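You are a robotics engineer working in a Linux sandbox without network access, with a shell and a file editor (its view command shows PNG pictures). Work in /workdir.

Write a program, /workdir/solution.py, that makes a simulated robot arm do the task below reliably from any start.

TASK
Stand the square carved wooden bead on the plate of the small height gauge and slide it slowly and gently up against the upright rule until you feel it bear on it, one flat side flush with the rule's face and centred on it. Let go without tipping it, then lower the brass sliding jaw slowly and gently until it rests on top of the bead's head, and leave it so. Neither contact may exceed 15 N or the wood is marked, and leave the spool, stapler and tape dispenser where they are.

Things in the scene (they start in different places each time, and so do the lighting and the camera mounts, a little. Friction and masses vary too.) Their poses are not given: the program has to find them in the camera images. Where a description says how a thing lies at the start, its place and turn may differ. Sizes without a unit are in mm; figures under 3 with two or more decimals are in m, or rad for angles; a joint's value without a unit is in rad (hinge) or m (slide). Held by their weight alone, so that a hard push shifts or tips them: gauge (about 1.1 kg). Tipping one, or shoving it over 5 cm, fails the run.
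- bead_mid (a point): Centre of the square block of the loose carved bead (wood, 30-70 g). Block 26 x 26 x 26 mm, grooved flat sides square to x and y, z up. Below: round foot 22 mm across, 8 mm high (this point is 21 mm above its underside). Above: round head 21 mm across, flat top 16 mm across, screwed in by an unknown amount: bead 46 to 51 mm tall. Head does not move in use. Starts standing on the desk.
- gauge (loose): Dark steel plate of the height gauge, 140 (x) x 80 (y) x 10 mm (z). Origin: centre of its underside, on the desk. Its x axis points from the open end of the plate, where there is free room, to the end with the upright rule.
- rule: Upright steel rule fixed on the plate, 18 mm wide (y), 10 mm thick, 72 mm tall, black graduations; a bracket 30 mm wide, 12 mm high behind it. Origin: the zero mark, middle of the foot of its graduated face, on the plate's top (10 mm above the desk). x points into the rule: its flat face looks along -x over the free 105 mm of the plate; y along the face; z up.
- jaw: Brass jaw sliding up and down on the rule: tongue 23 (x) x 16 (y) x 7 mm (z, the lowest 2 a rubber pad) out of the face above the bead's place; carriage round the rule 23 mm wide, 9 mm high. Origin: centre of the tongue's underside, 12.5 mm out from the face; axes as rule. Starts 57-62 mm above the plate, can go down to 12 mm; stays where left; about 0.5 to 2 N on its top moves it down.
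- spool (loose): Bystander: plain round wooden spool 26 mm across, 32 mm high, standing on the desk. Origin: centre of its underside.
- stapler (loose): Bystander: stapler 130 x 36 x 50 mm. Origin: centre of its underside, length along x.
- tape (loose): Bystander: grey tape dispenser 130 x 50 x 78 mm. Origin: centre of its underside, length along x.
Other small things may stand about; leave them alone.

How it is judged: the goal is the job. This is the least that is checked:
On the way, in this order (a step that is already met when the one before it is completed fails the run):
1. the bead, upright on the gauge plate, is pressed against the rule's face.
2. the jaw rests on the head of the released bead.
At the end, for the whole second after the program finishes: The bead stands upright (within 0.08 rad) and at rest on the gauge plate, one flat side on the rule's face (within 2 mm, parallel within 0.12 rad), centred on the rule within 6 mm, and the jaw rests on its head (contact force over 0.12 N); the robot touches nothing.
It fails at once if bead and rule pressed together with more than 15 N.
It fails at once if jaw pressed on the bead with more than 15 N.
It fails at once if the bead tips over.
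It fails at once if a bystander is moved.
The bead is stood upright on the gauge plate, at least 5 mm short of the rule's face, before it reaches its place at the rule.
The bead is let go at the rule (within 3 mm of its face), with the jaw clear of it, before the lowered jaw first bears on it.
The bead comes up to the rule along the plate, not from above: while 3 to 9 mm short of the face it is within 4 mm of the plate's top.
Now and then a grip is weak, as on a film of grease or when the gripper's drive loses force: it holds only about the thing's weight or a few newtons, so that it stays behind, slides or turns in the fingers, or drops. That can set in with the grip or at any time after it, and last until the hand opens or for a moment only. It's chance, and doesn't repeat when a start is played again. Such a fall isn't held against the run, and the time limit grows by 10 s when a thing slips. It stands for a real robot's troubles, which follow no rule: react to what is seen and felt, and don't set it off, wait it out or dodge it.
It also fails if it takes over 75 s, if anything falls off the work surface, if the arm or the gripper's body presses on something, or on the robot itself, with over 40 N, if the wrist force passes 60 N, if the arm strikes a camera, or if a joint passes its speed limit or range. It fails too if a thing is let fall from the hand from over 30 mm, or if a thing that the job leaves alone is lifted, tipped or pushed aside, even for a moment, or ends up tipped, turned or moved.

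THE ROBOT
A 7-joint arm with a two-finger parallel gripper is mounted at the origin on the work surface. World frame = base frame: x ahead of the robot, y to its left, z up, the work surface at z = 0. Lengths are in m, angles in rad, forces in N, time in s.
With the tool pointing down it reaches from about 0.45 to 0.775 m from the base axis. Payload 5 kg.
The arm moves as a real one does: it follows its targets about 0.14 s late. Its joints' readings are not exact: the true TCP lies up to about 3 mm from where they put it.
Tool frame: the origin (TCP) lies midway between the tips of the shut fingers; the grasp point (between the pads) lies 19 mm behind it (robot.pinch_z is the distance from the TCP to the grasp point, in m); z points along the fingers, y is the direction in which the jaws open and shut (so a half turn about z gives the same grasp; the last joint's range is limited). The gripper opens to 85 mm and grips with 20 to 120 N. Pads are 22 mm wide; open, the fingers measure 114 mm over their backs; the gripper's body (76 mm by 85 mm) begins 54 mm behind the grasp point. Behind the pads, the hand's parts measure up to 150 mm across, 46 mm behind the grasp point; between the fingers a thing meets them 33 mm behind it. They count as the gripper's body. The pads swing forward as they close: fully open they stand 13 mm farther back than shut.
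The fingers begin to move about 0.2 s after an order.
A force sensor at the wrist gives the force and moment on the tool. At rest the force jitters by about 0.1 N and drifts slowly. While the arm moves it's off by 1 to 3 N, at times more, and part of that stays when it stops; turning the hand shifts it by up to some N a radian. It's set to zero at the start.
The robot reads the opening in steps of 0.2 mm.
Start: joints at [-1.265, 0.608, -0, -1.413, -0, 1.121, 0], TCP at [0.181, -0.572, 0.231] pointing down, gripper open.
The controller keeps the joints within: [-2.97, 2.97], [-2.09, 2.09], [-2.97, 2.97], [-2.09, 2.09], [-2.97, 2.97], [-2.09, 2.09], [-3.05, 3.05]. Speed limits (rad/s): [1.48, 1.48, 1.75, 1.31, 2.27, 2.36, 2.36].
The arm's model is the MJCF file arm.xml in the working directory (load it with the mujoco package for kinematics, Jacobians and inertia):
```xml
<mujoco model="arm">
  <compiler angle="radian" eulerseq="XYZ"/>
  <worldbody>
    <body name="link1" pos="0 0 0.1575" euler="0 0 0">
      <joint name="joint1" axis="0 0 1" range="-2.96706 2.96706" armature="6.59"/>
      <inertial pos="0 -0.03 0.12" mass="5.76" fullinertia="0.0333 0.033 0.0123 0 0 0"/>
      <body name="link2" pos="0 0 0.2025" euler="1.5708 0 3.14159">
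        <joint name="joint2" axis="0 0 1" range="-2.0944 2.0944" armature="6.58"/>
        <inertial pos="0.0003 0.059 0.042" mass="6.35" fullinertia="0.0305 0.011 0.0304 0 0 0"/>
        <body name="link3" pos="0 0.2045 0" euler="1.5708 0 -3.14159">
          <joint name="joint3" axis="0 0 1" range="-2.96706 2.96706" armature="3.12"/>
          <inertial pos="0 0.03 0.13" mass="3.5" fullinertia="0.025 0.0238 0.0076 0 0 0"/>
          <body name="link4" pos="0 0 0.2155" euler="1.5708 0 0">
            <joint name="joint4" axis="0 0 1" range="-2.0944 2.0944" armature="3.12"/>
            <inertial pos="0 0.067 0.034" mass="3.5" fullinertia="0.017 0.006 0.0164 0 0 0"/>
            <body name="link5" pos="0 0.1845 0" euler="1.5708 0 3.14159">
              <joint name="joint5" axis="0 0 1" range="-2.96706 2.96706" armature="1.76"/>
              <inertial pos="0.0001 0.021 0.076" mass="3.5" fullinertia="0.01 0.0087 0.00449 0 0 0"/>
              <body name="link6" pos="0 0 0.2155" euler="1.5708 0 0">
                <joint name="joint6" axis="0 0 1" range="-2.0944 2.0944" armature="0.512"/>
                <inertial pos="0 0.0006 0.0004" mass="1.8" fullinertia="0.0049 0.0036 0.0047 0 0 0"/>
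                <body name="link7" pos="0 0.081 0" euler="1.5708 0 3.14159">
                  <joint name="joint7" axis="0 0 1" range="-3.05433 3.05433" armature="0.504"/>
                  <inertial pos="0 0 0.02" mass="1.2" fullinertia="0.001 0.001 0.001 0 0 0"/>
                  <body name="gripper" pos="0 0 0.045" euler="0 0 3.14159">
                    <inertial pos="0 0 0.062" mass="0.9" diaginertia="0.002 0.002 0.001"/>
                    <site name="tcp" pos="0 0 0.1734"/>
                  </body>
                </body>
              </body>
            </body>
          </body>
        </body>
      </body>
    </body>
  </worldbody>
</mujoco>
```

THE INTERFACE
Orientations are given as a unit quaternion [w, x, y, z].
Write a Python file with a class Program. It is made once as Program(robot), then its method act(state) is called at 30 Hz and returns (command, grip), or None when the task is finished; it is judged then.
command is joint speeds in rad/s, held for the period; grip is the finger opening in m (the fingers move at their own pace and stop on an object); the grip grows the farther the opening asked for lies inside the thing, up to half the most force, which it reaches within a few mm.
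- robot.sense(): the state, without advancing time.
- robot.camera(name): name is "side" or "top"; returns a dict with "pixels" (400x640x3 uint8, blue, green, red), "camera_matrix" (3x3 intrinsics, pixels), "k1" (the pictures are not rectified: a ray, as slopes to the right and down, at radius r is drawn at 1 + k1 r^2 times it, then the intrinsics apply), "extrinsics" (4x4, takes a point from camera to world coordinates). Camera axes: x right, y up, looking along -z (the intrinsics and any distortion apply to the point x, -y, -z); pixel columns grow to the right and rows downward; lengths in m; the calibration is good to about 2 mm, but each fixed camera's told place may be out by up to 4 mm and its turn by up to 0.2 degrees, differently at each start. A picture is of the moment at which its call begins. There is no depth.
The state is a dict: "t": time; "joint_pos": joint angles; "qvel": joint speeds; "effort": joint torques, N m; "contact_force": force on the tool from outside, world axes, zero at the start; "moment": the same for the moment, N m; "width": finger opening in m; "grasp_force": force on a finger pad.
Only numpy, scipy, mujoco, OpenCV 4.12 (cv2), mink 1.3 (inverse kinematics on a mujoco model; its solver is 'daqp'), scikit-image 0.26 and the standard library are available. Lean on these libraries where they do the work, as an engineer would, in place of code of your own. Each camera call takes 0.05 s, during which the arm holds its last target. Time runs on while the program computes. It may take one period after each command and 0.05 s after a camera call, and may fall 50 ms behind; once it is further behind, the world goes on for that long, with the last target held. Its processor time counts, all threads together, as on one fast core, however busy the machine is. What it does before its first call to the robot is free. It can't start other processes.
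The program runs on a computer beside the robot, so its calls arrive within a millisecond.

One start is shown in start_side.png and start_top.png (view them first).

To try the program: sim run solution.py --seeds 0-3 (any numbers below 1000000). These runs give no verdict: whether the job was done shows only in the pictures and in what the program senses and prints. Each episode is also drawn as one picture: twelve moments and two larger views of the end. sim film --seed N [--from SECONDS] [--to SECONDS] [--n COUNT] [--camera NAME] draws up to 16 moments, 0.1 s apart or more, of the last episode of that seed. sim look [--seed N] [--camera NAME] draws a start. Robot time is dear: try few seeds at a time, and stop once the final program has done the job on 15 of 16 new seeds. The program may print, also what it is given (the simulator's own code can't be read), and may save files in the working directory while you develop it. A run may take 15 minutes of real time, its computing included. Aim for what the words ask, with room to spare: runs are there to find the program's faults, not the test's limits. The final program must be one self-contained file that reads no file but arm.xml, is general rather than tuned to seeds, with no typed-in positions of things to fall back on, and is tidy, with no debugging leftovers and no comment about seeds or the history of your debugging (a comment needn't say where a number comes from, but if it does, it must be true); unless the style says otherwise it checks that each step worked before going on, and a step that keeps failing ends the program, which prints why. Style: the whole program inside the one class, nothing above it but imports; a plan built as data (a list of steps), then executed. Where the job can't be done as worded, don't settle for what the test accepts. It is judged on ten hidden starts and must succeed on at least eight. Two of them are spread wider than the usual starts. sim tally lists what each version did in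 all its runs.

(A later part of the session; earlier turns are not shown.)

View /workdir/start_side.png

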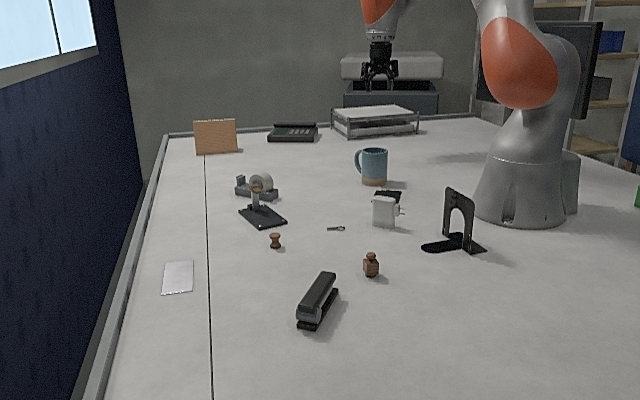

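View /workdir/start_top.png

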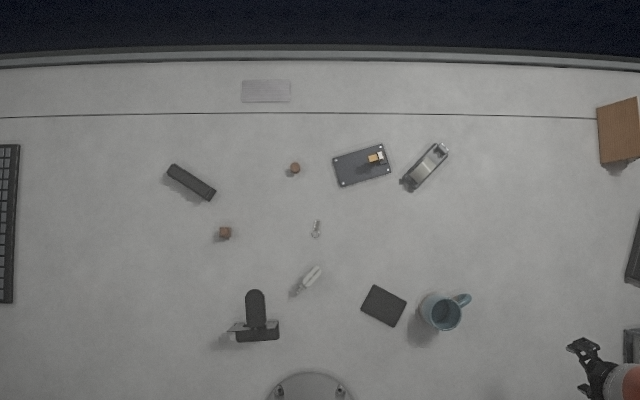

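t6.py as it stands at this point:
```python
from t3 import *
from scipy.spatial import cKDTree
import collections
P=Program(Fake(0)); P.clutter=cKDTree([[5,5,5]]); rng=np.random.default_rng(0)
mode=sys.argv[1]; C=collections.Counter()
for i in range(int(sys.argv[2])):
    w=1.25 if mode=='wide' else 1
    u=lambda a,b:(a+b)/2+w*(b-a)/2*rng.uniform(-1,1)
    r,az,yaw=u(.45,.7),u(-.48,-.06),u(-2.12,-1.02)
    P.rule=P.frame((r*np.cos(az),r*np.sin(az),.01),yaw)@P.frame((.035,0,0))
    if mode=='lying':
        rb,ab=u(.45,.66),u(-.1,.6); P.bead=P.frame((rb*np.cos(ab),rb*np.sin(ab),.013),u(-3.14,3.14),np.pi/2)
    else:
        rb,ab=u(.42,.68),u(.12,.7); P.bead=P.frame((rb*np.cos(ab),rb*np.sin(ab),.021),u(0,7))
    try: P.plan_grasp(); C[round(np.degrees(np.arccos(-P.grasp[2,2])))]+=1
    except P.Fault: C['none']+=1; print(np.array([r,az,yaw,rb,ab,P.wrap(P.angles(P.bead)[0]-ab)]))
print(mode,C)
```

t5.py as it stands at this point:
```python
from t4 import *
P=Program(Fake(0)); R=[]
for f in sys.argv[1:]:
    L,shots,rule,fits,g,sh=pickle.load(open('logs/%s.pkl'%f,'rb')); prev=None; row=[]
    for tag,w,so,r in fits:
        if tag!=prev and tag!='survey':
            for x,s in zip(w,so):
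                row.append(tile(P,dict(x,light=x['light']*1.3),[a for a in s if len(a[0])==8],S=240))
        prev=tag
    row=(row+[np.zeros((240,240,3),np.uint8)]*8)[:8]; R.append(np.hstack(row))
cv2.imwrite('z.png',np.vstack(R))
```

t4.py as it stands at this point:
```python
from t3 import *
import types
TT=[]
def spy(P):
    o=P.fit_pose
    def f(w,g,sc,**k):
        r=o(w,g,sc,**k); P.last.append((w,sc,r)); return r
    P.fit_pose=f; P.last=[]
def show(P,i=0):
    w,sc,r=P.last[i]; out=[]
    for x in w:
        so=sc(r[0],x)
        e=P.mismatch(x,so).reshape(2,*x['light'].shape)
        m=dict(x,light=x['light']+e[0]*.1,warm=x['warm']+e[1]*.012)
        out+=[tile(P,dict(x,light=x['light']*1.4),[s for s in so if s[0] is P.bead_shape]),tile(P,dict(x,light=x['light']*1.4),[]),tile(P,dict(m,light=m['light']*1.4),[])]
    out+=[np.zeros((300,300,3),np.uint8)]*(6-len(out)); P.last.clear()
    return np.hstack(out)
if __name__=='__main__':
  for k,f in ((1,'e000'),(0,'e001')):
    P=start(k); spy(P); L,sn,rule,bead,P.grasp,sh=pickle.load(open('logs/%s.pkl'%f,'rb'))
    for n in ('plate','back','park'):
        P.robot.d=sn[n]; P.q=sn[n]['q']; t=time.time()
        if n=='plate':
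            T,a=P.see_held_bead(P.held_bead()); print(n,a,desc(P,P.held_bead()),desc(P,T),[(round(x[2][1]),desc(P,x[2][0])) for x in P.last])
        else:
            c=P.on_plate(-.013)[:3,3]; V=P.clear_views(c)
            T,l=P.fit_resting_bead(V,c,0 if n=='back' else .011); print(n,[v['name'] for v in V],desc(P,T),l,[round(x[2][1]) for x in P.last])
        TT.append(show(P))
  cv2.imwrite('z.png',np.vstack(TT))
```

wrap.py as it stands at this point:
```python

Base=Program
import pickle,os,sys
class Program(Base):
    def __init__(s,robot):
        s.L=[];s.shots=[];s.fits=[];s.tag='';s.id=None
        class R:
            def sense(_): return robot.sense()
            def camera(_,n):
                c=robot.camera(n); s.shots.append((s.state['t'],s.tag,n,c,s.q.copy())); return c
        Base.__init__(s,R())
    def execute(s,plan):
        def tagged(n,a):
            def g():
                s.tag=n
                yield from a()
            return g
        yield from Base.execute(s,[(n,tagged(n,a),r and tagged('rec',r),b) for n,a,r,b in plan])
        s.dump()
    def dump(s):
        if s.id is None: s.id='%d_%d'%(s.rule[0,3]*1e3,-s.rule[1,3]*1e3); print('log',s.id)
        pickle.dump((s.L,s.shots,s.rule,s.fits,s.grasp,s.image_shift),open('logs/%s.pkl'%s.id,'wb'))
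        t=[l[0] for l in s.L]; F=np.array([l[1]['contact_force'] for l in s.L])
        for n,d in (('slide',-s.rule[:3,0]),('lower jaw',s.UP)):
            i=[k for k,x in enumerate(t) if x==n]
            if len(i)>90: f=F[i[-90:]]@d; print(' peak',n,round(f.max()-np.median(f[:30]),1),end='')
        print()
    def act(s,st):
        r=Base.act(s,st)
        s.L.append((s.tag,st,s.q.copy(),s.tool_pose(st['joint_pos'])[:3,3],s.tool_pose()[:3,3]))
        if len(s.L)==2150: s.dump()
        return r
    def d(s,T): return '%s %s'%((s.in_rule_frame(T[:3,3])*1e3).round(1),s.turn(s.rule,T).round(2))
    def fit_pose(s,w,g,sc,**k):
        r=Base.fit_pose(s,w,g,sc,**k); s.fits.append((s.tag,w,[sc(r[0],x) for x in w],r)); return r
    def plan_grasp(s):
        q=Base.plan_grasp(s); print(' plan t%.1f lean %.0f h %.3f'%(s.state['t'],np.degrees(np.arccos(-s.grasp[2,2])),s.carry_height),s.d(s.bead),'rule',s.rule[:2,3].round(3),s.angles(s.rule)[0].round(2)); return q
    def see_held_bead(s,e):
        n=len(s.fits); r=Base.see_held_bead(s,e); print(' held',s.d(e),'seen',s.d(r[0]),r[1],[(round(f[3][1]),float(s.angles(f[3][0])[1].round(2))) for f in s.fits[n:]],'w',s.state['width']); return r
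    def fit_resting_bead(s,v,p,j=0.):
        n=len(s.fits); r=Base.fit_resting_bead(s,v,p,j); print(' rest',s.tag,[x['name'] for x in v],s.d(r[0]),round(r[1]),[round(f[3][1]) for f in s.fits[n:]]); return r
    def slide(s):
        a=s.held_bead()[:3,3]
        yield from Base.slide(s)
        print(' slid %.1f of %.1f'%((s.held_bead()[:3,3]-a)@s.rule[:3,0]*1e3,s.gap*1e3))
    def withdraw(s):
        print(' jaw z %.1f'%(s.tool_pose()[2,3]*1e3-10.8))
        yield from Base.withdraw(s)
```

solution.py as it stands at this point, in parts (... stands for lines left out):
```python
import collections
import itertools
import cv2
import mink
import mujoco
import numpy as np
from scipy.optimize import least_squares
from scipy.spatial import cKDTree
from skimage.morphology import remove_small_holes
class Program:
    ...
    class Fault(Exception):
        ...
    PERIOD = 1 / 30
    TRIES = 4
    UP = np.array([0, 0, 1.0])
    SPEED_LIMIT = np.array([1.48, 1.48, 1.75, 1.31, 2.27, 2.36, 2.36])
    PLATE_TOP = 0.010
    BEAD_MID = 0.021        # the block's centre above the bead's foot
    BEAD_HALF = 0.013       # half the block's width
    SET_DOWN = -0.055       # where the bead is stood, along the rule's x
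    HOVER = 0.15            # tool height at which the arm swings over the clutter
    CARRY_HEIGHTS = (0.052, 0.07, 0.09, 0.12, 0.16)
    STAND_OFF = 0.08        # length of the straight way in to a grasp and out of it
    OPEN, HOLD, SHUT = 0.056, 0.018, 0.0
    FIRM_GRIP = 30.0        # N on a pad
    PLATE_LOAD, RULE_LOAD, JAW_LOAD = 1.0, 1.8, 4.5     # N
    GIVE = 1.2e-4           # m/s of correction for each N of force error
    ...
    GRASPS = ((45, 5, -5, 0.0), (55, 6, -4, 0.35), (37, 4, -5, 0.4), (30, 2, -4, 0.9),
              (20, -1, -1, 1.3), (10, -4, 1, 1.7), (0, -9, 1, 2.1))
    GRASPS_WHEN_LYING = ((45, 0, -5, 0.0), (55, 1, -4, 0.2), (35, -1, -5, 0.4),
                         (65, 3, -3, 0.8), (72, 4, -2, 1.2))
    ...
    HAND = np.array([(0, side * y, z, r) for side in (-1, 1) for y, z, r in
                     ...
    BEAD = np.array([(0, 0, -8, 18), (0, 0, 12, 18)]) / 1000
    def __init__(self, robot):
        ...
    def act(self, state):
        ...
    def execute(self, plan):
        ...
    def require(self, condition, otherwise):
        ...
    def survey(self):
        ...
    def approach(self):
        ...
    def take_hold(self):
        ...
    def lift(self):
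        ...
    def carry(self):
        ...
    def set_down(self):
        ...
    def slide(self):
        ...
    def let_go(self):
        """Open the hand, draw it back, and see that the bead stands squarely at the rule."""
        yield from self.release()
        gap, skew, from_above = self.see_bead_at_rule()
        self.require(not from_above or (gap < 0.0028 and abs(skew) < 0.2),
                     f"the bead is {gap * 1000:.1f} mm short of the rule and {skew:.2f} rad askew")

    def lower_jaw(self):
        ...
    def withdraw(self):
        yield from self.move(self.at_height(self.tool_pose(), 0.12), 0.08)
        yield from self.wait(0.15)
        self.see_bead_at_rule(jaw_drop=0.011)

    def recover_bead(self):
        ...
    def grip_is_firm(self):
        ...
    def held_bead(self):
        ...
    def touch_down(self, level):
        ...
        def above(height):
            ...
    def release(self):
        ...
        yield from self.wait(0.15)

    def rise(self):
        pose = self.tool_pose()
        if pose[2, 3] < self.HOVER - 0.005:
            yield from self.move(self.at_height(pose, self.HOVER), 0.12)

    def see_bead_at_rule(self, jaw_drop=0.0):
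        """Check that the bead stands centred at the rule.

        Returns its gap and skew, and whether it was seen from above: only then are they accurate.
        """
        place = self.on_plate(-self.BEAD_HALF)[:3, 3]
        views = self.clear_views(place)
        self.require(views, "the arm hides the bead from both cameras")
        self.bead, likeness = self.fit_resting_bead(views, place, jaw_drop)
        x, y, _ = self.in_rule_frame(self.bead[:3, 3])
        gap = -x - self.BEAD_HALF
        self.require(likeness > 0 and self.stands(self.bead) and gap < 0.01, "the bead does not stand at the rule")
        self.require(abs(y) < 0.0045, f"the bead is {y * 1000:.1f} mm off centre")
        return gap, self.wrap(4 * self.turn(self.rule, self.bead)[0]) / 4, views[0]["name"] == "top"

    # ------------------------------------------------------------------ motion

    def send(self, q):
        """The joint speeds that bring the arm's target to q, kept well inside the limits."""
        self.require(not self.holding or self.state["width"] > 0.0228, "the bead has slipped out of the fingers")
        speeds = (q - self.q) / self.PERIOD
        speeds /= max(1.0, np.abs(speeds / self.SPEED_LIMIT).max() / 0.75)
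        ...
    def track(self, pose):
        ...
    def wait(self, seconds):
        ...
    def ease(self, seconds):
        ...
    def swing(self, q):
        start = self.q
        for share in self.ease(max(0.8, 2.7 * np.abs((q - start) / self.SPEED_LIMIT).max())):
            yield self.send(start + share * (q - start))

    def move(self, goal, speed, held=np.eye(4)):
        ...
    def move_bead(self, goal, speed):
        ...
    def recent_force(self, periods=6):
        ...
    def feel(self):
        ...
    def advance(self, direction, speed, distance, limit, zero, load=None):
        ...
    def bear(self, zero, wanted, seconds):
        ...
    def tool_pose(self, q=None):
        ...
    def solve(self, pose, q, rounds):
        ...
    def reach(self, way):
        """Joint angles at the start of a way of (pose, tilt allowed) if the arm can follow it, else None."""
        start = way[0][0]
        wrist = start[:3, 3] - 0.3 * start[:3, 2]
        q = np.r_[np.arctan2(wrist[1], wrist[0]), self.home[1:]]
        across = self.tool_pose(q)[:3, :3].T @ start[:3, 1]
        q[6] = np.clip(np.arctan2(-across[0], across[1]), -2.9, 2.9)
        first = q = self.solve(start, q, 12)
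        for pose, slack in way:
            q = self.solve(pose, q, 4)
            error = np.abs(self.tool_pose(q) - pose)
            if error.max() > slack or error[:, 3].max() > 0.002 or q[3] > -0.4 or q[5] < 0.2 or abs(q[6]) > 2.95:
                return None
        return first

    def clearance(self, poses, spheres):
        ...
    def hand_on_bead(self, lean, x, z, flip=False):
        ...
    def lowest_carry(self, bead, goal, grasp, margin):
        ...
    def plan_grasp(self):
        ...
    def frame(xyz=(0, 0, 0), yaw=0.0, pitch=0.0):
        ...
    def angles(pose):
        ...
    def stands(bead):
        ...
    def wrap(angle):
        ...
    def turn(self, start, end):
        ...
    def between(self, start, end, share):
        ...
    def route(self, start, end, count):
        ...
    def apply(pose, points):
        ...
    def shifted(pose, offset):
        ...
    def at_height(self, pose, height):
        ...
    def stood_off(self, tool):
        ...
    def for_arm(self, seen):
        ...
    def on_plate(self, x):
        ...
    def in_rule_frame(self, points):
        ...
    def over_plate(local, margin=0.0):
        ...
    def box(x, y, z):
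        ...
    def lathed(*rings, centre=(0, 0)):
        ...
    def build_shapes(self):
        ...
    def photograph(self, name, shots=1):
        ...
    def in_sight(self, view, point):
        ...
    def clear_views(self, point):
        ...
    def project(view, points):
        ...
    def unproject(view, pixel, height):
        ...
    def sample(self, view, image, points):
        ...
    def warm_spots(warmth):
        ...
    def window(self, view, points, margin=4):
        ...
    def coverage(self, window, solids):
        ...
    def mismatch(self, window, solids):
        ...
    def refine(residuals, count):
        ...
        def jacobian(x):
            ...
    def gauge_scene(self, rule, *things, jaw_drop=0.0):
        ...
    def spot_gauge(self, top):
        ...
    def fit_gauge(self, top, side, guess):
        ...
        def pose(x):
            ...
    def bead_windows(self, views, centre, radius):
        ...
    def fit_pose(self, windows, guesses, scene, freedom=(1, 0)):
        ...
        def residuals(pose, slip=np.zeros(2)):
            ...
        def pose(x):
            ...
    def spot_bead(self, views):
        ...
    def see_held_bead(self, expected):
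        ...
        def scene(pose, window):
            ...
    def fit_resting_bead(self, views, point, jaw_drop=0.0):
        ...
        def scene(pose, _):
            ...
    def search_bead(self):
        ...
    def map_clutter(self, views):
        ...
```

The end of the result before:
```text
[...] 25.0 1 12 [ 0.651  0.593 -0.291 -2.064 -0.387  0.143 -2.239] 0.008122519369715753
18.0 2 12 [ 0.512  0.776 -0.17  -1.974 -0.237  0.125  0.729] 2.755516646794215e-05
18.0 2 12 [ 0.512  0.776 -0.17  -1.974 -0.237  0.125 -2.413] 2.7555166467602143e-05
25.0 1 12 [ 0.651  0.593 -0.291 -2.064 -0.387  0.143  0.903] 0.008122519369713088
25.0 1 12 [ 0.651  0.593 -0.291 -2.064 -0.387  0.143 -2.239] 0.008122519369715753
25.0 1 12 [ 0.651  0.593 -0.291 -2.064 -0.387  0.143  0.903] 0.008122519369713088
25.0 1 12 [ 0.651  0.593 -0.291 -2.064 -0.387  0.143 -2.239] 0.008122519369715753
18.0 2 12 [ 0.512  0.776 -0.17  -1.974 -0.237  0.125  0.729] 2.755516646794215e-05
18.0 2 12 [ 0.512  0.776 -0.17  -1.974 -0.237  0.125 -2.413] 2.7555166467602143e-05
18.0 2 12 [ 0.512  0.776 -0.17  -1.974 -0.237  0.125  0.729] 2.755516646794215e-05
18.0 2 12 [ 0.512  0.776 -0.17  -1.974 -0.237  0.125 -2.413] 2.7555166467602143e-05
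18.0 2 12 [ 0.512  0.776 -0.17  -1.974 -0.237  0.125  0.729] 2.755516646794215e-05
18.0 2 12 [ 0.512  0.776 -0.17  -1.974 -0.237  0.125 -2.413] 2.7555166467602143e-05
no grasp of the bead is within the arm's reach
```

```bash
cd /workdir; sed -i 's/q\[5\] < 0.2 or/q[5] < 0.0 or/' solution.py; export OPENBLAS_NUM_THREADS=1; python3 t6.py lying 150 | tail -1
(cat solution.py wrap.py inj.py; echo "T0,DUR,W=38,6,.034") > dev.py; sim run dev.py --seeds 8
(cat solution.py wrap.py inj.py; echo "T0,DUR,W=30,3,.0263") > dev.py; sim run dev.py --seeds 10-12
```

```text
lying Counter({45: 102, 65: 18, 55: 10, 72: 10, 'none': 7, 35: 3})
seed 8: stopped at 19.40 s: the force at the wrist passed 60 N (19.4 s, 0.61 s of it while the program computed)
  peaks (forces smoothed over 0.04 s; joint_speed as a share of its limit): {'wrist_N': 60.06, 'joint_speed': 0.69}
  printed:
     plan t0.1 lean 45 h 0.052 [-368.6   86.8   11. ] [0.23 0.  ] rule [ 0.57  -0.183] -1.25
    10.3 s, carry: the bead has slipped out of the fingers
     rest rec ['top', 'side'] [-172.4   23.2    3. ] [-0.7   1.57] 3733 [1915, 790, 1048, 6030]
     plan t16.0 lean 45 h 0.052 [-172.4   23.2    3. ] [-0.7   1.57] rule [ 0.57  -0.183] -1.25
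    19.4 s, approach: the hand ran into something
seed 8 drawn, picture: /workdir/pics/film_27_8.png
1 run
seed 10: ran (51.56 s, 1.89 s of it while the program computed)
  peaks (forces smoothed over 0.04 s; joint_speed as a share of its limit): {'wrist_N': 4.85, 'joint_speed': 0.68}
  printed:
     plan t0.1 lean 45 h 0.052 [-353.8 -316.6   11. ] [-0.03  0.  ] rule [ 0.625 -0.292] -1.96
    9.4 s, carry: the bead has slipped out of the fingers
     rest rec ['top', 'side'] [-299.1 -215.    11. ] [3.1 0. ] 3254 [1483, 1713, 1713, 6317]
     plan t11.3 lean 45 h 0.052 [-299.1 -215.    11. ] [-0.04  0.  ] rule [ 0.625 -0.292] -1.96
    14.7 s, grip: the grip is weak
     rest rec ['top', 'side'] [-298.4 -213.4   11. ] [3.1 0. ] 2971 [1593, 1776, 1765, 6084]
     plan t16.6 lean 45 h 0.052 [-298.4 -213.4   11. ] [-0.04  0.  ] rule [ 0.625 -0.292] -1.96
     held [-55.   0.  21.] [-0.  0.] seen [-52.5   0.7  21. ] [-0.  0.] True [(322, 0.0), (321, 0.03)] w 0.024824
     slid 41.0 of 39.5
     rest let go ['top', 'side'] [-14.   -0.3  21. ] [3.13 0.  ] 854 [618, 700, 696, 1963]
     jaw z 58.1
     rest withdraw ['side'] [-12.6   0.3  21. ] [-3.13  0.  ] 277 [341, 424, 425, 825]
    Done after 50.0 s.
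    log 625_291
     peak slide 2.1 peak lower jaw 4.2
seed 11: ran (54.0 s, 2.0 s of it while the program computed)
  peaks (forces smoothed over 0.04 s; joint_speed as a share of its limit): {'wrist_N': 6.04, 'joint_speed': 0.68}
  printed:
     plan t0.1 lean 45 h 0.052 [-432.6 -248.9   11. ] [-2.44  0.  ] rule [ 0.403 -0.179] -2.09
    8.1 s, carry: the bead has slipped out of the fingers
     rest rec ['top', 'side'] [-376.6 -177.8   11. ] [2.82 0.  ] 3805 [570, 816, 839, 5832]
     plan t12.2 lean 45 h 0.052 [-376.6 -177.8   11. ] [-0.32  0.  ] rule [ 0.403 -0.179] -2.09
     held [-55.    0.   20.7] [-0.  0.] seen [-53.5  -2.4  21. ] [-0.  0.] True [(778, 0.0), (735, 0.28)] w 0.024824
     slid 42.4 of 40.5
     rest let go ['top', 'side'] [-13.1   0.2  21. ] [3.14 0.  ] 559 [1506, 1520, 1514, 2754]
     jaw z 54.4
     rest withdraw ['side'] [-12.8   0.1  21. ] [3.12 0.  ] 74 [886, 898, 896, 1280]
    Done after 52.3 s.
    log 402_179
     peak slide 2.1 peak lower jaw 6.1
seed 12: stopped at 75.00 s: out of time (75.0 s, 6.81 s of it while the program computed)
  peaks (forces smoothed over 0.04 s; joint_speed as a share of its limit): {'wrist_N': 5.92, 'joint_speed': 0.68}
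  printed:
     plan t0.1 lean 37 h 0.052 [-189.5  -68.4   11. ] [-2.45  0.  ] rule [ 0.584 -0.078] -1.92
     held [-55.    0.   21.1] [0. 0.] seen [-53.8   1.6  21. ] [0. 0.] True [(578, 0.0), (576, 0.32)] w 0.024824
     slid 43.6 of 40.8
     rest let go ['top', 'side'] [-14.8  -2.3  21. ] [1.89 0.  ] 396 [1624, 1688, 1718, 2693]
    25.0 s, let go: the bead is 1.8 mm short of the rule and 0.32 rad askew
     rest rec ['top', 'side'] [-15.1  -2.1  21. ] [-2.99  0.  ] 438 [1510, 1609, 1617, 2597]
     rest rec ['top', 'side'] [-14.9  -2.5  21. ] [1.89 0.  ] 425 [1523, 1591, 1620, 2598]
     plan t25.0 lean 45 h 0.033 [-15.1  -2.1  21. ] [0.15 0.  ] rule [ 0.584 -0.078] -1.92
     held [-55.    0.   21.3] [0. 0.] seen [-51.5  -0.1  21. ] [0. 0.] True [(550, 0.0), (532, 0.32)] w 0.025038
     slid 39.6 of 38.5
     rest let go ['top', 'side'] [-15.1  -2.4  21. ] [1.91 0.  ] 333 [1789, 1848, 1820, 2828]
    42.5 s, let go: the bead is 2.1 mm short of the rule and 0.34 rad askew
     rest rec ['top', 'side'] [-16.3  -2.7  21. ] [3.12 0.  ] 412 [1638, 1752, 1701, 2734]
     rest rec ['top', 'side'] [-15.8  -2.4  21. ] [-3.05  0.  ] 382 [1705, 1785, 1777, 2782]
     plan t42.5 lean 45 h 0.033 [-16.3  -2.7  21. ] [-0.02  0.  ] rule [ 0.584 -0.078] -1.92
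     held [-55.   -0.   21.2] [ 0. -0.] seen [-50.6   0.4  21. ] [ 0. -0.] True [(552, -0.0), (525, 0.1)] w 0.02461
     slid 38.8 of 37.6
     rest let go ['top', 'side'] [-13.2  -1.2  21. ] [1.87 0.  ] 315 [1818, 1840, 1803, 2844]
    60.1 s, let go: the bead is 0.2 mm short of the rule and 0.30 rad askew
     rest rec ['top', 'side'] [-15.   -2.5  21. ] [-3.11  0.  ] 353 [1700, 1766, 1723, 2737]
     rest rec ['top', 'side'] [-14.4  -1.7  21. ] [-3.02  0.  ] 365 [1693, 1763, 1726, 2744]
     plan t60.1 lean 45 h 0.033 [-14.4  -1.7  21. ] [0.12 0.  ] rule [ 0.584 -0.078] -1.92
     held [-55.   -0.   21.3] [ 0. -0.] seen [-51.6  -0.5  21. ] [ 0. -0.] True [(541, -0.0), (528, 0.34)] w 0.025038
seed 10 drawn, picture: /workdir/pics/film_30_10.png
seed 11 drawn, picture: /workdir/pics/film_30_11.png
seed 12 drawn, picture: /workdir/pics/film_30_12.png
3 run
```

```bash
cd /workdir; sim film --seed 8 --from 16.5 --to 19.4 --n 12; ls logs; python3 t5.py 584_77 402_179
```

View /workdir/pics/film_27_8.png

View /workdir/pics/film_30_12.png

```text
picture: /workdir/pics/part_0_8.png
402_179.pkl
421_266.pkl
442_178.pkl
504_228.pkl
509_164.pkl
528_102.pkl
554_128.pkl
569_182.pkl
620_256.pkl
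625_291.pkl
e000.pkl
e001.pkl
Traceback (most recent call last):
  File "/workdir/t5.py", line 4, in <module>
    L,shots,rule,fits,g,sh=pickle.load(open('logs/%s.pkl'%f,'rb')); prev=None; row=[]
                                       ~~~~^^^^^^^^^^^^^^^^^^^^^^
FileNotFoundError: [Errno 2] No such file or directory: 'logs/584_77.pkl'
```

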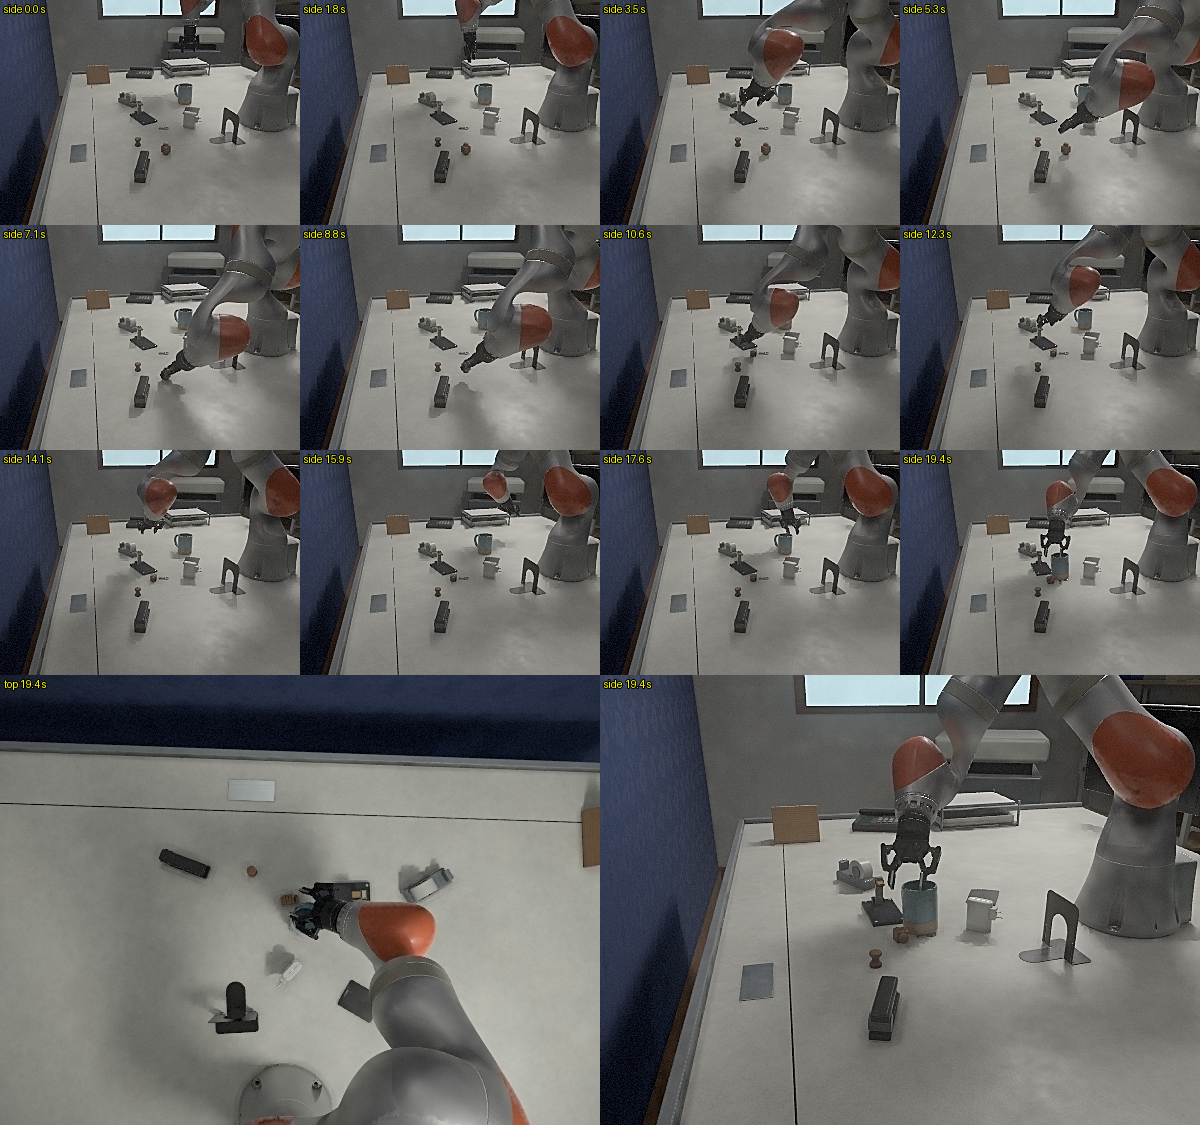

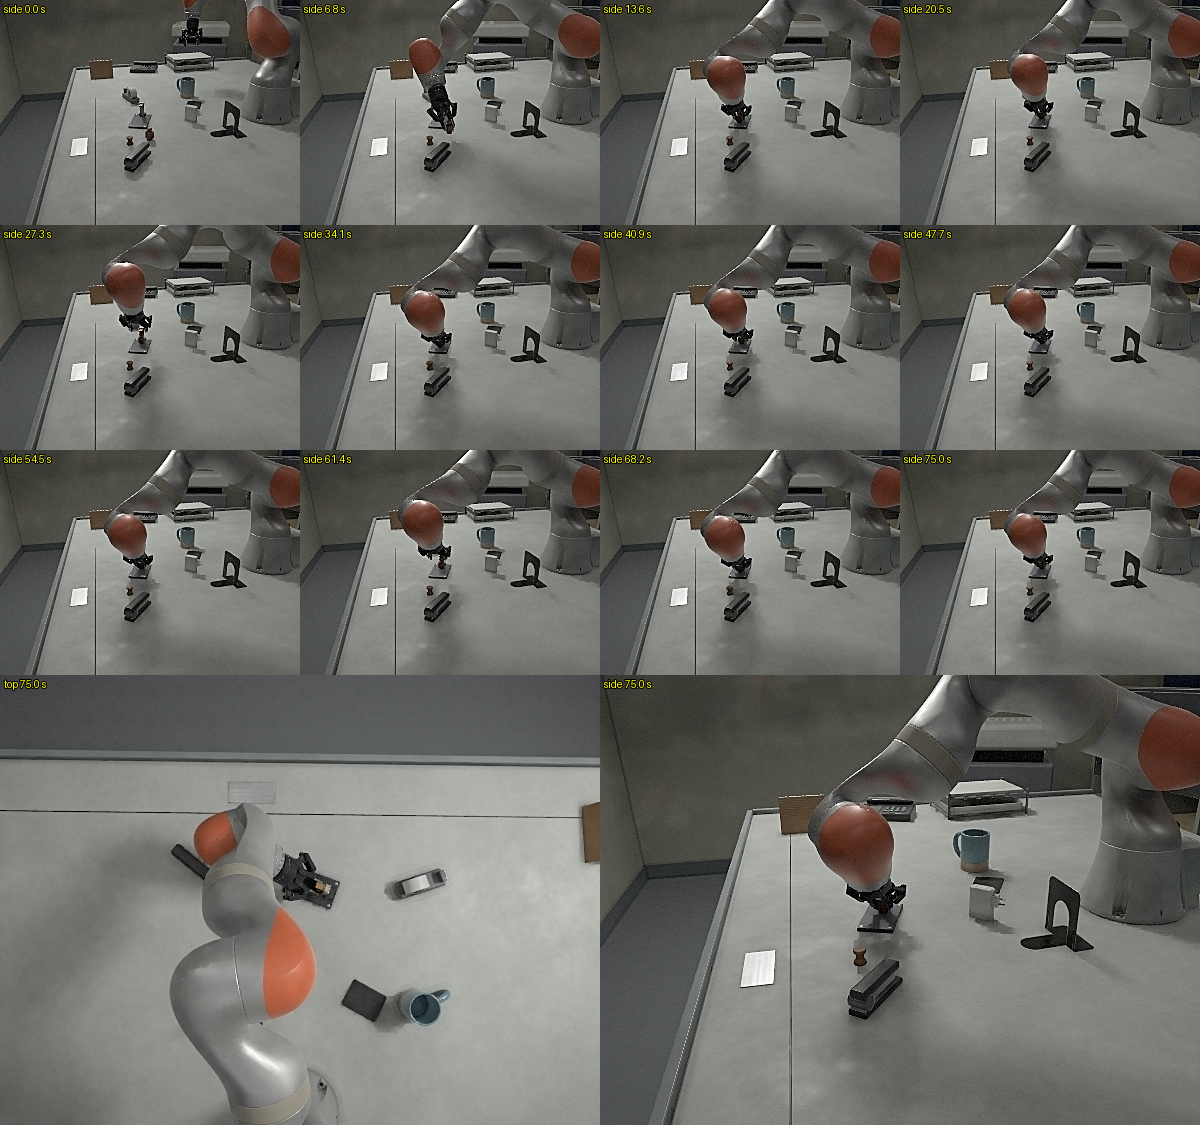

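```bash
cd /workdir; python3 - <<'E'
s=open('solution.py').read()
def R(a,b):
    global s
    assert a in s,a
    s=s.replace(a,b)
R('''        start = self.q
        for share in self.ease(max(0.8, 2.7 * np.abs((q - start) / self.SPEED_LIMIT).max())):
            yield self.send(start + share * (q - start))
''','''        """Move joint by joint, raising the shoulder wherever the hand would dip towards the clutter."""
        start = self.q
        for share in self.ease(max(1.0, 2.7 * np.abs((q - start) / self.SPEED_LIMIT).max())):
            passing = start + share * (q - start)
            x, y, z = self.tool_pose(passing)[:3, 3]
            dip = self.HOVER - 0.006 + 0.035 * np.sin(np.pi * share) - z
            passing[1] -= max(0.0, dip) / (x * np.cos(passing[0]) + y * np.sin(passing[0]))
            yield self.send(passing)
''')
R('''        gap, skew, from_above = self.see_bead_at_rule()
        self.require(not from_above or (gap < 0.0028 and abs(skew) < 0.2),
                     f"the bead is {gap * 1000:.1f} mm short of the rule and {skew:.2f} rad askew")
''','''        self.check_bead_at_rule()
''')
R("see that the bead stands squarely at the rule","see that the bead stands at the rule")
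R("self.see_bead_at_rule(jaw_drop=0.011)","self.check_bead_at_rule(jaw_drop=0.011)")
a=s.index("    def see_bead_at_rule("); b=s.index("    # ------------------------------------------------------------------ motion")
s=s[:a]+'''    def check_bead_at_rule(self, jaw_drop=0.0):
        """See that the bead stands centred at the rule. The gap shows well only from above.

        The tongue hides too much to judge the bead's turn; the grip on its flats has squared it.
        """
        def scene(pose, _):
            return self.gauge_scene(self.rule, (self.bead_shape, pose), jaw_drop=jaw_drop)

        place = self.on_plate(-self.BEAD_HALF)
        views = self.clear_views(place[:3, 3])
        self.require(views, "the arm hides the bead from both cameras")
        found, likeness = self.fit_resting_bead(views, place[:3, 3], jaw_drop)
        self.require(likeness > 0 and self.stands(found), "the bead does not stand at the rule")
        squared = self.shifted(place, (found - place)[:3, 3])
        pose, _ = self.fit_pose(self.bead_windows(views, place[:3, 3], 0.02), [place, squared], scene, freedom=(0, 0))
        x, y, _ = self.in_rule_frame(pose[:3, 3])
        gap = -x - self.BEAD_HALF
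        self.require(gap < (0.0035 if views[0]["name"] == "top" else 0.012) and abs(y) < 0.0045,
                     f"the bead is {gap * 1000:.1f} mm short of the rule and {y * 1000:.1f} mm off centre")

'''+s[b:]
open('solution.py','w').write(s)
s=open('wrap.py').read()
R("if len(s.L)==2150: s.dump()","if st['t']>72 and s.id is None: s.dump()")
s+='''    def check_bead_at_rule(s,**k):
        try: Base.check_bead_at_rule(s,**k)
        finally: print('   square',s.d(s.fits[-1][3][0]))
'''
open('wrap.py','w').write(s)
E
(cat solution.py wrap.py inj.py; echo "T0,DUR,W=38,6,.034") > dev.py; sim run dev.py --seeds 8
cat solution.py wrap.py > dev.py; sim run dev.py --seeds 12-15
```

```text
seed 8: ran (65.71 s, 1.51 s of it while the program computed)
  peaks (forces smoothed over 0.04 s; joint_speed as a share of its limit): {'wrist_N': 5.44, 'joint_speed': 0.7}
  printed:
     plan t0.1 lean 45 h 0.052 [-368.6   86.8   11. ] [0.23 0.  ] rule [ 0.57  -0.183] -1.25
    10.4 s, carry: the bead has slipped out of the fingers
     rest rec ['top', 'side'] [-171.7   23.5    3. ] [-0.72  1.57] 3723 [1932, 765, 1094, 5984]
     plan t16.1 lean 45 h 0.052 [-171.7   23.5    3. ] [-0.72  1.57] rule [ 0.57  -0.183] -1.25
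    28.7 s, set down: the fallen bead is back on its foot and needs a fresh grip
     rest rec ['top', 'side'] [-68.6   2.4  21. ] [2.32 0.  ] 2094 [1263, 1401, 1386, 4476]
     plan t30.6 lean 37 h 0.033 [-68.6   2.4  21. ] [-0.83  0.  ] rule [ 0.57  -0.183] -1.25
     held [-55.    0.   20.9] [-0.  0.] seen [-51.1   0.   21. ] [-0.  0.] True [(798, 0.0), (750, 0.35)] w 0.024824
     slid 41.2 of 38.1
     rest let go ['top', 'side'] [-12.3   0.4  21. ] [1.5 0. ] 421 [1632, 1707, 1854, 2737]
       square [-12.8   0.2  21. ] [0. 0.]
     jaw z 54.4
     rest withdraw ['side'] [-12.9   0.2  21. ] [1.52 0.  ] 166 [990, 1077, 1075, 1542]
       square [-12.9   0.2  21. ] [0. 0.]
    Done after 64.0 s.
    log 569_182
     peak slide 2.2 peak lower jaw 4.3
seed 8 drawn, picture: /workdir/pics/film_31_8.png
1 run
seed 12: ran (38.86 s, 1.06 s of it while the program computed)
  peaks (forces smoothed over 0.04 s; joint_speed as a share of its limit): {'wrist_N': 5.9, 'joint_speed': 0.68}
  printed:
     plan t0.1 lean 37 h 0.052 [-189.5  -68.4   11. ] [-2.45  0.  ] rule [ 0.584 -0.078] -1.92
     held [-55.    0.   21.1] [0. 0.] seen [-53.9   1.6  21. ] [0. 0.] True [(574, 0.0), (569, 0.33)] w 0.024824
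     slid 43.6 of 40.9
     rest let go ['top', 'side'] [-14.7  -2.3  21. ] [1.88 0.  ] 393 [1612, 1659, 1693, 2673]
       square [-15.5  -2.5  21. ] [0. 0.]
     jaw z 58.3
     rest withdraw ['side'] [-14.   -2.1  21. ] [1.92 0.  ] 384 [1227, 1332, 1347, 2149]
       square [-13.8  -2.2  21. ] [0. 0.]
    Done after 37.1 s.
    log 583_78
     peak slide 1.6 peak lower jaw 4.7
seed 13: ran (47.75 s, 1.85 s of it while the program computed)
  peaks (forces smoothed over 0.04 s; joint_speed as a share of its limit): {'wrist_N': 5.36, 'joint_speed': 0.69}
  printed:
     plan t0.1 lean 37 h 0.070 [-460.7 -150.6   11. ] [-0.37  0.  ] rule [ 0.514 -0.118] -1.83
    7.3 s, grip: the grip is weak
     rest rec ['top', 'side'] [-458.2 -148.7   11. ] [2.79 0.  ] 4308 [1841, 2218, 2122, 8199]
     plan t9.2 lean 37 h 0.070 [-458.2 -148.7   11. ] [-0.35  0.  ] rule [ 0.514 -0.118] -1.83
     held [-55.    0.   20.6] [-0.  0.] seen [-52.4   3.1  21. ] [-0.  0.] True [(262, 0.0), (258, -0.75)] w 0.024824
     slid 42.6 of 39.4
     rest let go ['top', 'side'] [-12.5   0.5  21. ] [3.11 0.  ] 319 [689, 792, 735, 1344]
       square [-12.6   0.7  21. ] [0. 0.]
     jaw z 57.4
     rest withdraw ['side'] [-14.4   1.2  21. ] [-3.09  0.  ] 499 [582, 648, 659, 1440]
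       square [-14.5   0.8  21. ] [0. 0.]
    Done after 46.0 s.
    log 513_118
     peak slide 2.1 peak lower jaw 4.7
seed 14: ran (38.35 s, 1.18 s of it while the program computed)
  peaks (forces smoothed over 0.04 s; joint_speed as a share of its limit): {'wrist_N': 6.25, 'joint_speed': 0.69}
  printed:
     plan t0.1 lean 30 h 0.052 [-249.2   22.3   11. ] [-0.57  0.  ] rule [ 0.697 -0.125] -1.17
     held [-55.    0.   20.9] [0. 0.] seen [-55.2  -0.6  21. ] [0. 0.] False [(1012, 0.0), (1018, 0.28)] w 0.02461
     slid 41.8 of 42.2
     rest let go ['top', 'side'] [-13.6   0.4  21. ] [1.42 0.  ] 390 [1958, 1998, 1988, 3130]
       square [-13.6   0.6  21. ] [0. 0.]
     jaw z 58.3
     rest withdraw ['side'] [-14.8   2.7  21. ] [1.48 0.  ] 461 [749, 795, 794, 1613]
       square [-14.8   2.7  21. ] [0. 0.]
    Done after 36.6 s.
    log 697_125
     peak slide 2.0 peak lower jaw 4.1
seed 15: ran (37.22 s, 1.28 s of it while the program computed)
  peaks (forces smoothed over 0.04 s; joint_speed as a share of its limit): {'wrist_N': 4.81, 'joint_speed': 0.69}
  printed:
     plan t0.1 lean 45 h 0.052 [-167.1  -32.6   11. ] [-0.24  0.  ] rule [ 0.494 -0.089] -2.07
     held [-55.    0.   20.9] [-0.  0.] seen [-53.8  -0.2  21. ] [-0.  0.] True [(797, 0.0), (785, 0.43)] w 0.024824
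     slid 42.2 of 40.8
     rest let go ['top', 'side'] [-13.4   0.5  21. ] [2.08 0.  ] 135 [1806, 1906, 1952, 2589]
       square [-14.5   0.8  21. ] [0. 0.]
     jaw z 58.0
     rest withdraw ['side'] [-12.4   0.   21. ] [-3.11  0.  ] 503 [482, 567, 572, 1313]
       square [-12.5  -0.1  21. ] [0. 0.]
    Done after 35.5 s.
    log 494_89
     peak slide 2.1 peak lower jaw 4.6
seed 12 drawn, picture: /workdir/pics/film_35_12.png
seed 13 drawn, picture: /workdir/pics/film_35_13.png
seed 14 drawn, picture: /workdir/pics/film_35_14.png
seed 15 drawn, picture: /workdir/pics/film_35_15.png
4 run
```

```bash
cd /workdir; python3 t5.py 569_182 583_78 513_118 697_125 494_89 402_179
```

View /workdir/z.png

View /workdir/pics/film_31_8.png

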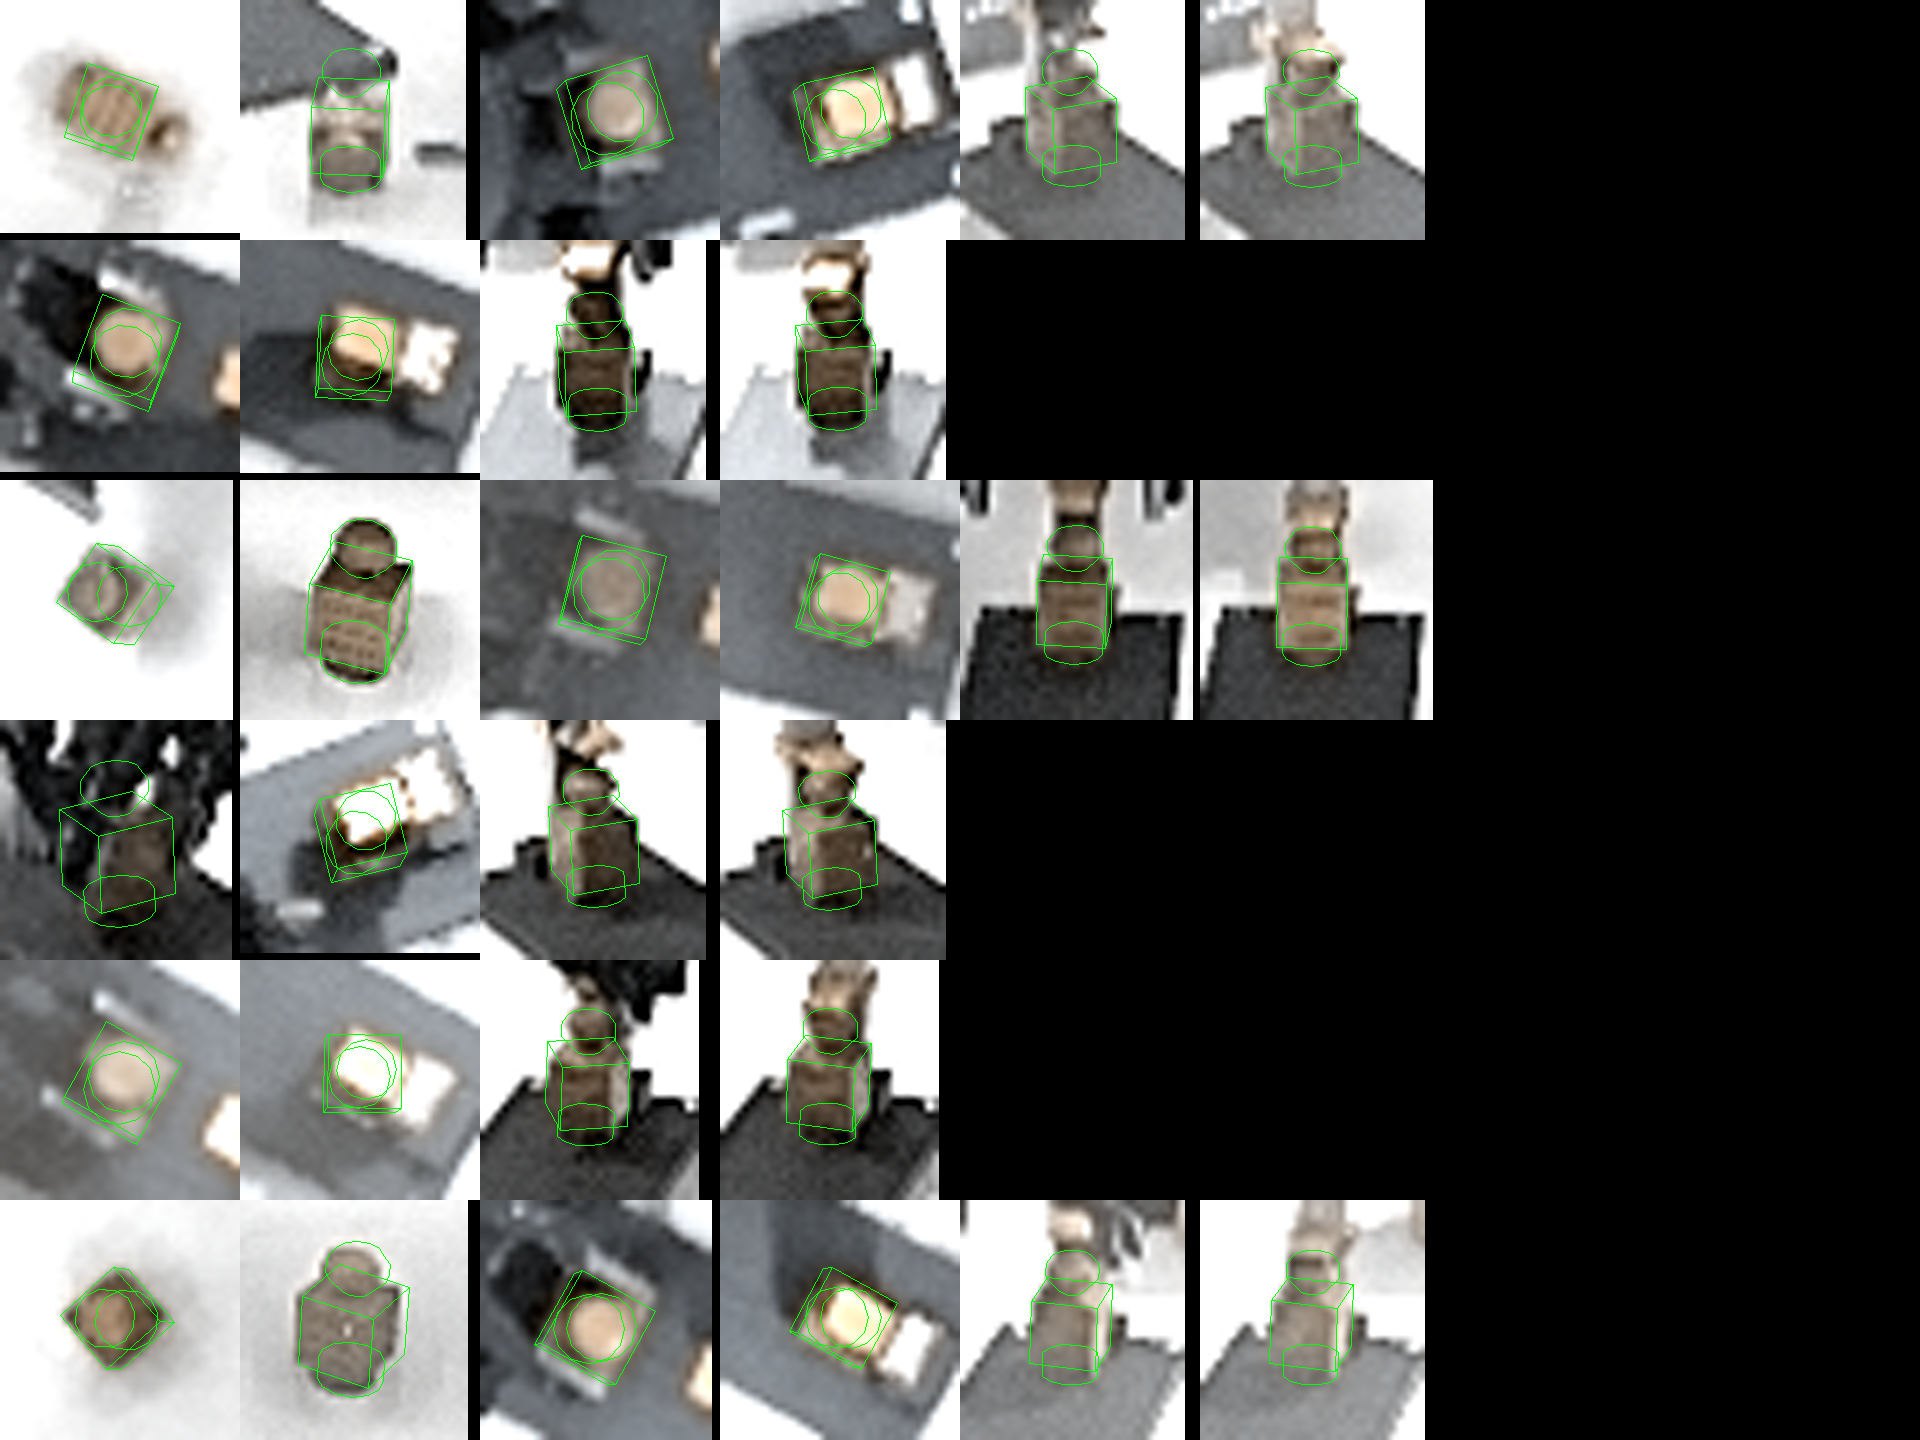

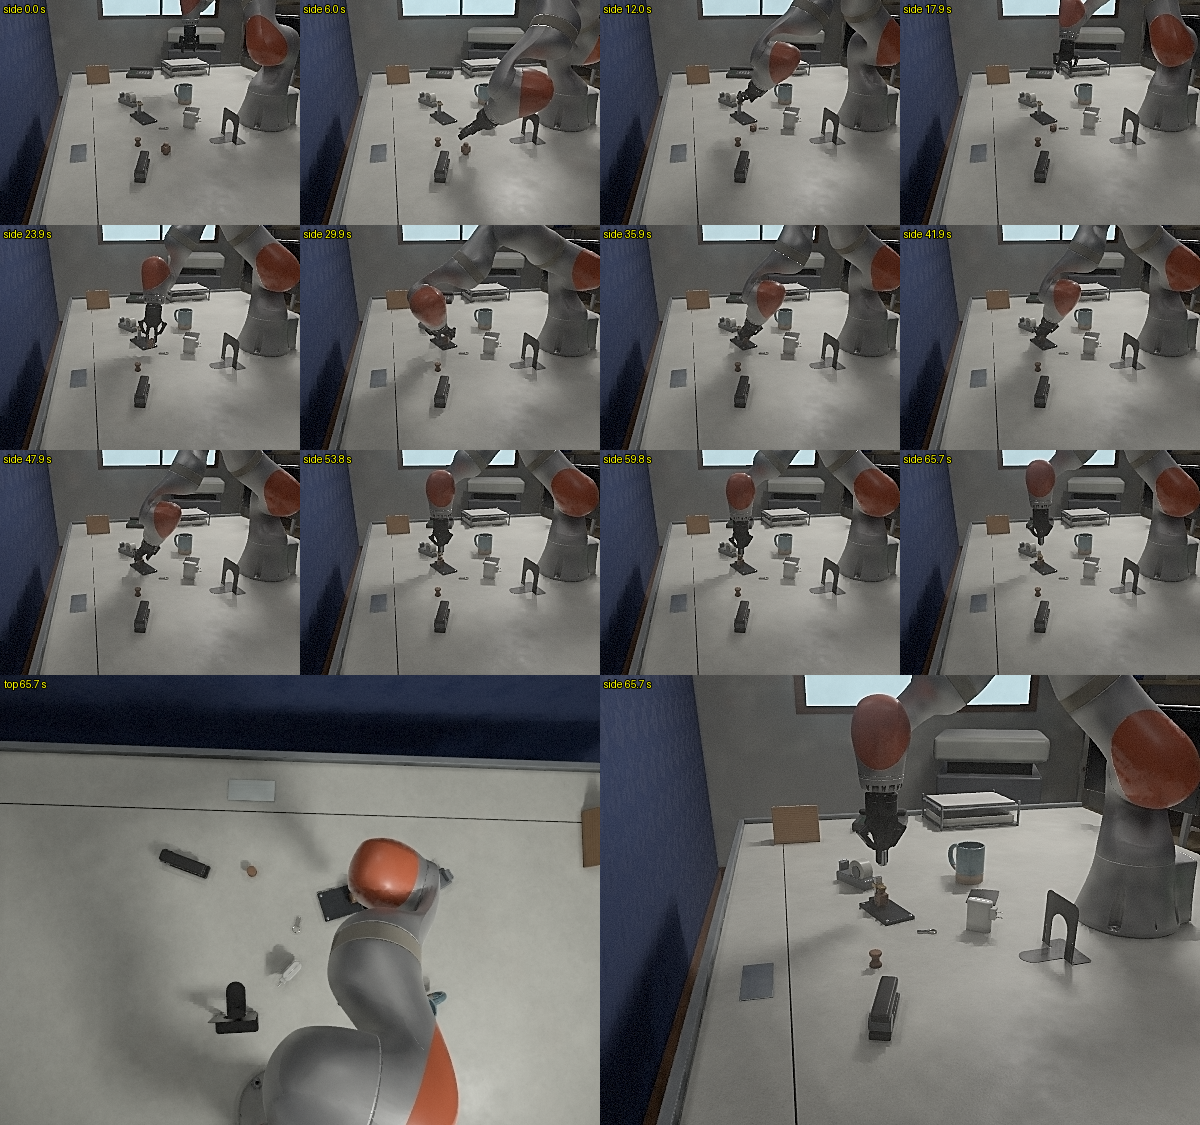

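```bash
cd /workdir; cat > t8.py <<'E'
from t4 import *
for k in range(16):
    P=Program(Fake(k)); spy(P); list(P.survey()); c=[x[2][1] for x in P.last]; P.last.clear()
    V=[P.photograph(n,2) for n in ('top','side')]
    w=P.window(V[0],P.bead[None,:3,3],8)['warm']; j=P.window(V[0],P.apply(P.rule,[[-.012,0,.066]]),8)['warm']
    r=[]
    for v in (V,V[1:]):
        P.fit_resting_bead(v,P.on_plate(-.013)[:3,3]); m=[x[2][1] for x in P.last]; P.last.clear(); r.append(m[0]/m[3])
    print(k,'bead warm %.2f area %d  jaw %.2f %d'%(w.max(),(w>.08).sum(),j.max(),(j>.08).sum()),'lead',np.round(np.divide(c[1::2],c[::2]),2),'absent',np.round(r,2),'bg %.3f'%np.percentile(V[0]['warm'][130:280,150:480],97))
E
OPENBLAS_NUM_THREADS=1 python3 t8.py
```

```text
0 bead warm 0.31 area 142  jaw 0.40 121 lead [0.56 2.59] absent [0.96 1.17] bg 0.007
1 bead warm 0.28 area 113  jaw 0.35 89 lead [0.86 2.19] absent [0.98 1.05] bg 0.004
2 bead warm 0.33 area 147  jaw 0.43 143 lead [0.61 2.52] absent [0.9  1.11] bg 0.011
3 bead warm 0.25 area 113  jaw 0.34 101 lead [0.58 2.67] absent [1.01 1.03] bg 0.004
4 bead warm 0.25 area 116  jaw 0.38 101 lead [0.62 2.44] absent [0.88 1.1 ] bg 0.008
5 bead warm 0.28 area 129  jaw 0.32 86 lead [0.51 2.45] absent [1.04 1.16] bg 0.007
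6 bead warm 0.28 area 131  jaw 0.35 125 lead [0.54 2.32] absent [0.91 1.19] bg 0.010
7 bead warm 0.24 area 116  jaw 0.39 124 lead [0.6  1.89] absent [1.   1.09] bg 0.005
8 bead warm 0.26 area 123  jaw 0.42 106 lead [0.62 2.58] absent [0.89 1.01] bg 0.009
9 bead warm 0.26 area 129  jaw 0.37 108 lead [0.64 2.55] absent [0.89 1.09] bg 0.004
10 bead warm 0.25 area 111  jaw 0.39 106 lead [0.62 1.91] absent [0.97 1.03] bg 0.008
11 bead warm 0.32 area 140  jaw 0.39 98 lead [0.52 2.59] absent [0.97 0.98] bg 0.006
12 bead warm 0.33 area 137  jaw 0.42 124 lead [0.71 1.92] absent [0.94 1.03] bg 0.005
13 bead warm 0.17 area 94  jaw 0.36 110 lead [0.52 2.78] absent [0.94 1.09] bg 0.004
14 bead warm 0.24 area 108  jaw 0.57 145 lead [0.69 1.83] absent [0.96 1.04] bg 0.006
15 bead warm 0.23 area 104  jaw 0.45 124 lead [0.62 1.52] absent [1.03 1.08] bg 0.008
```

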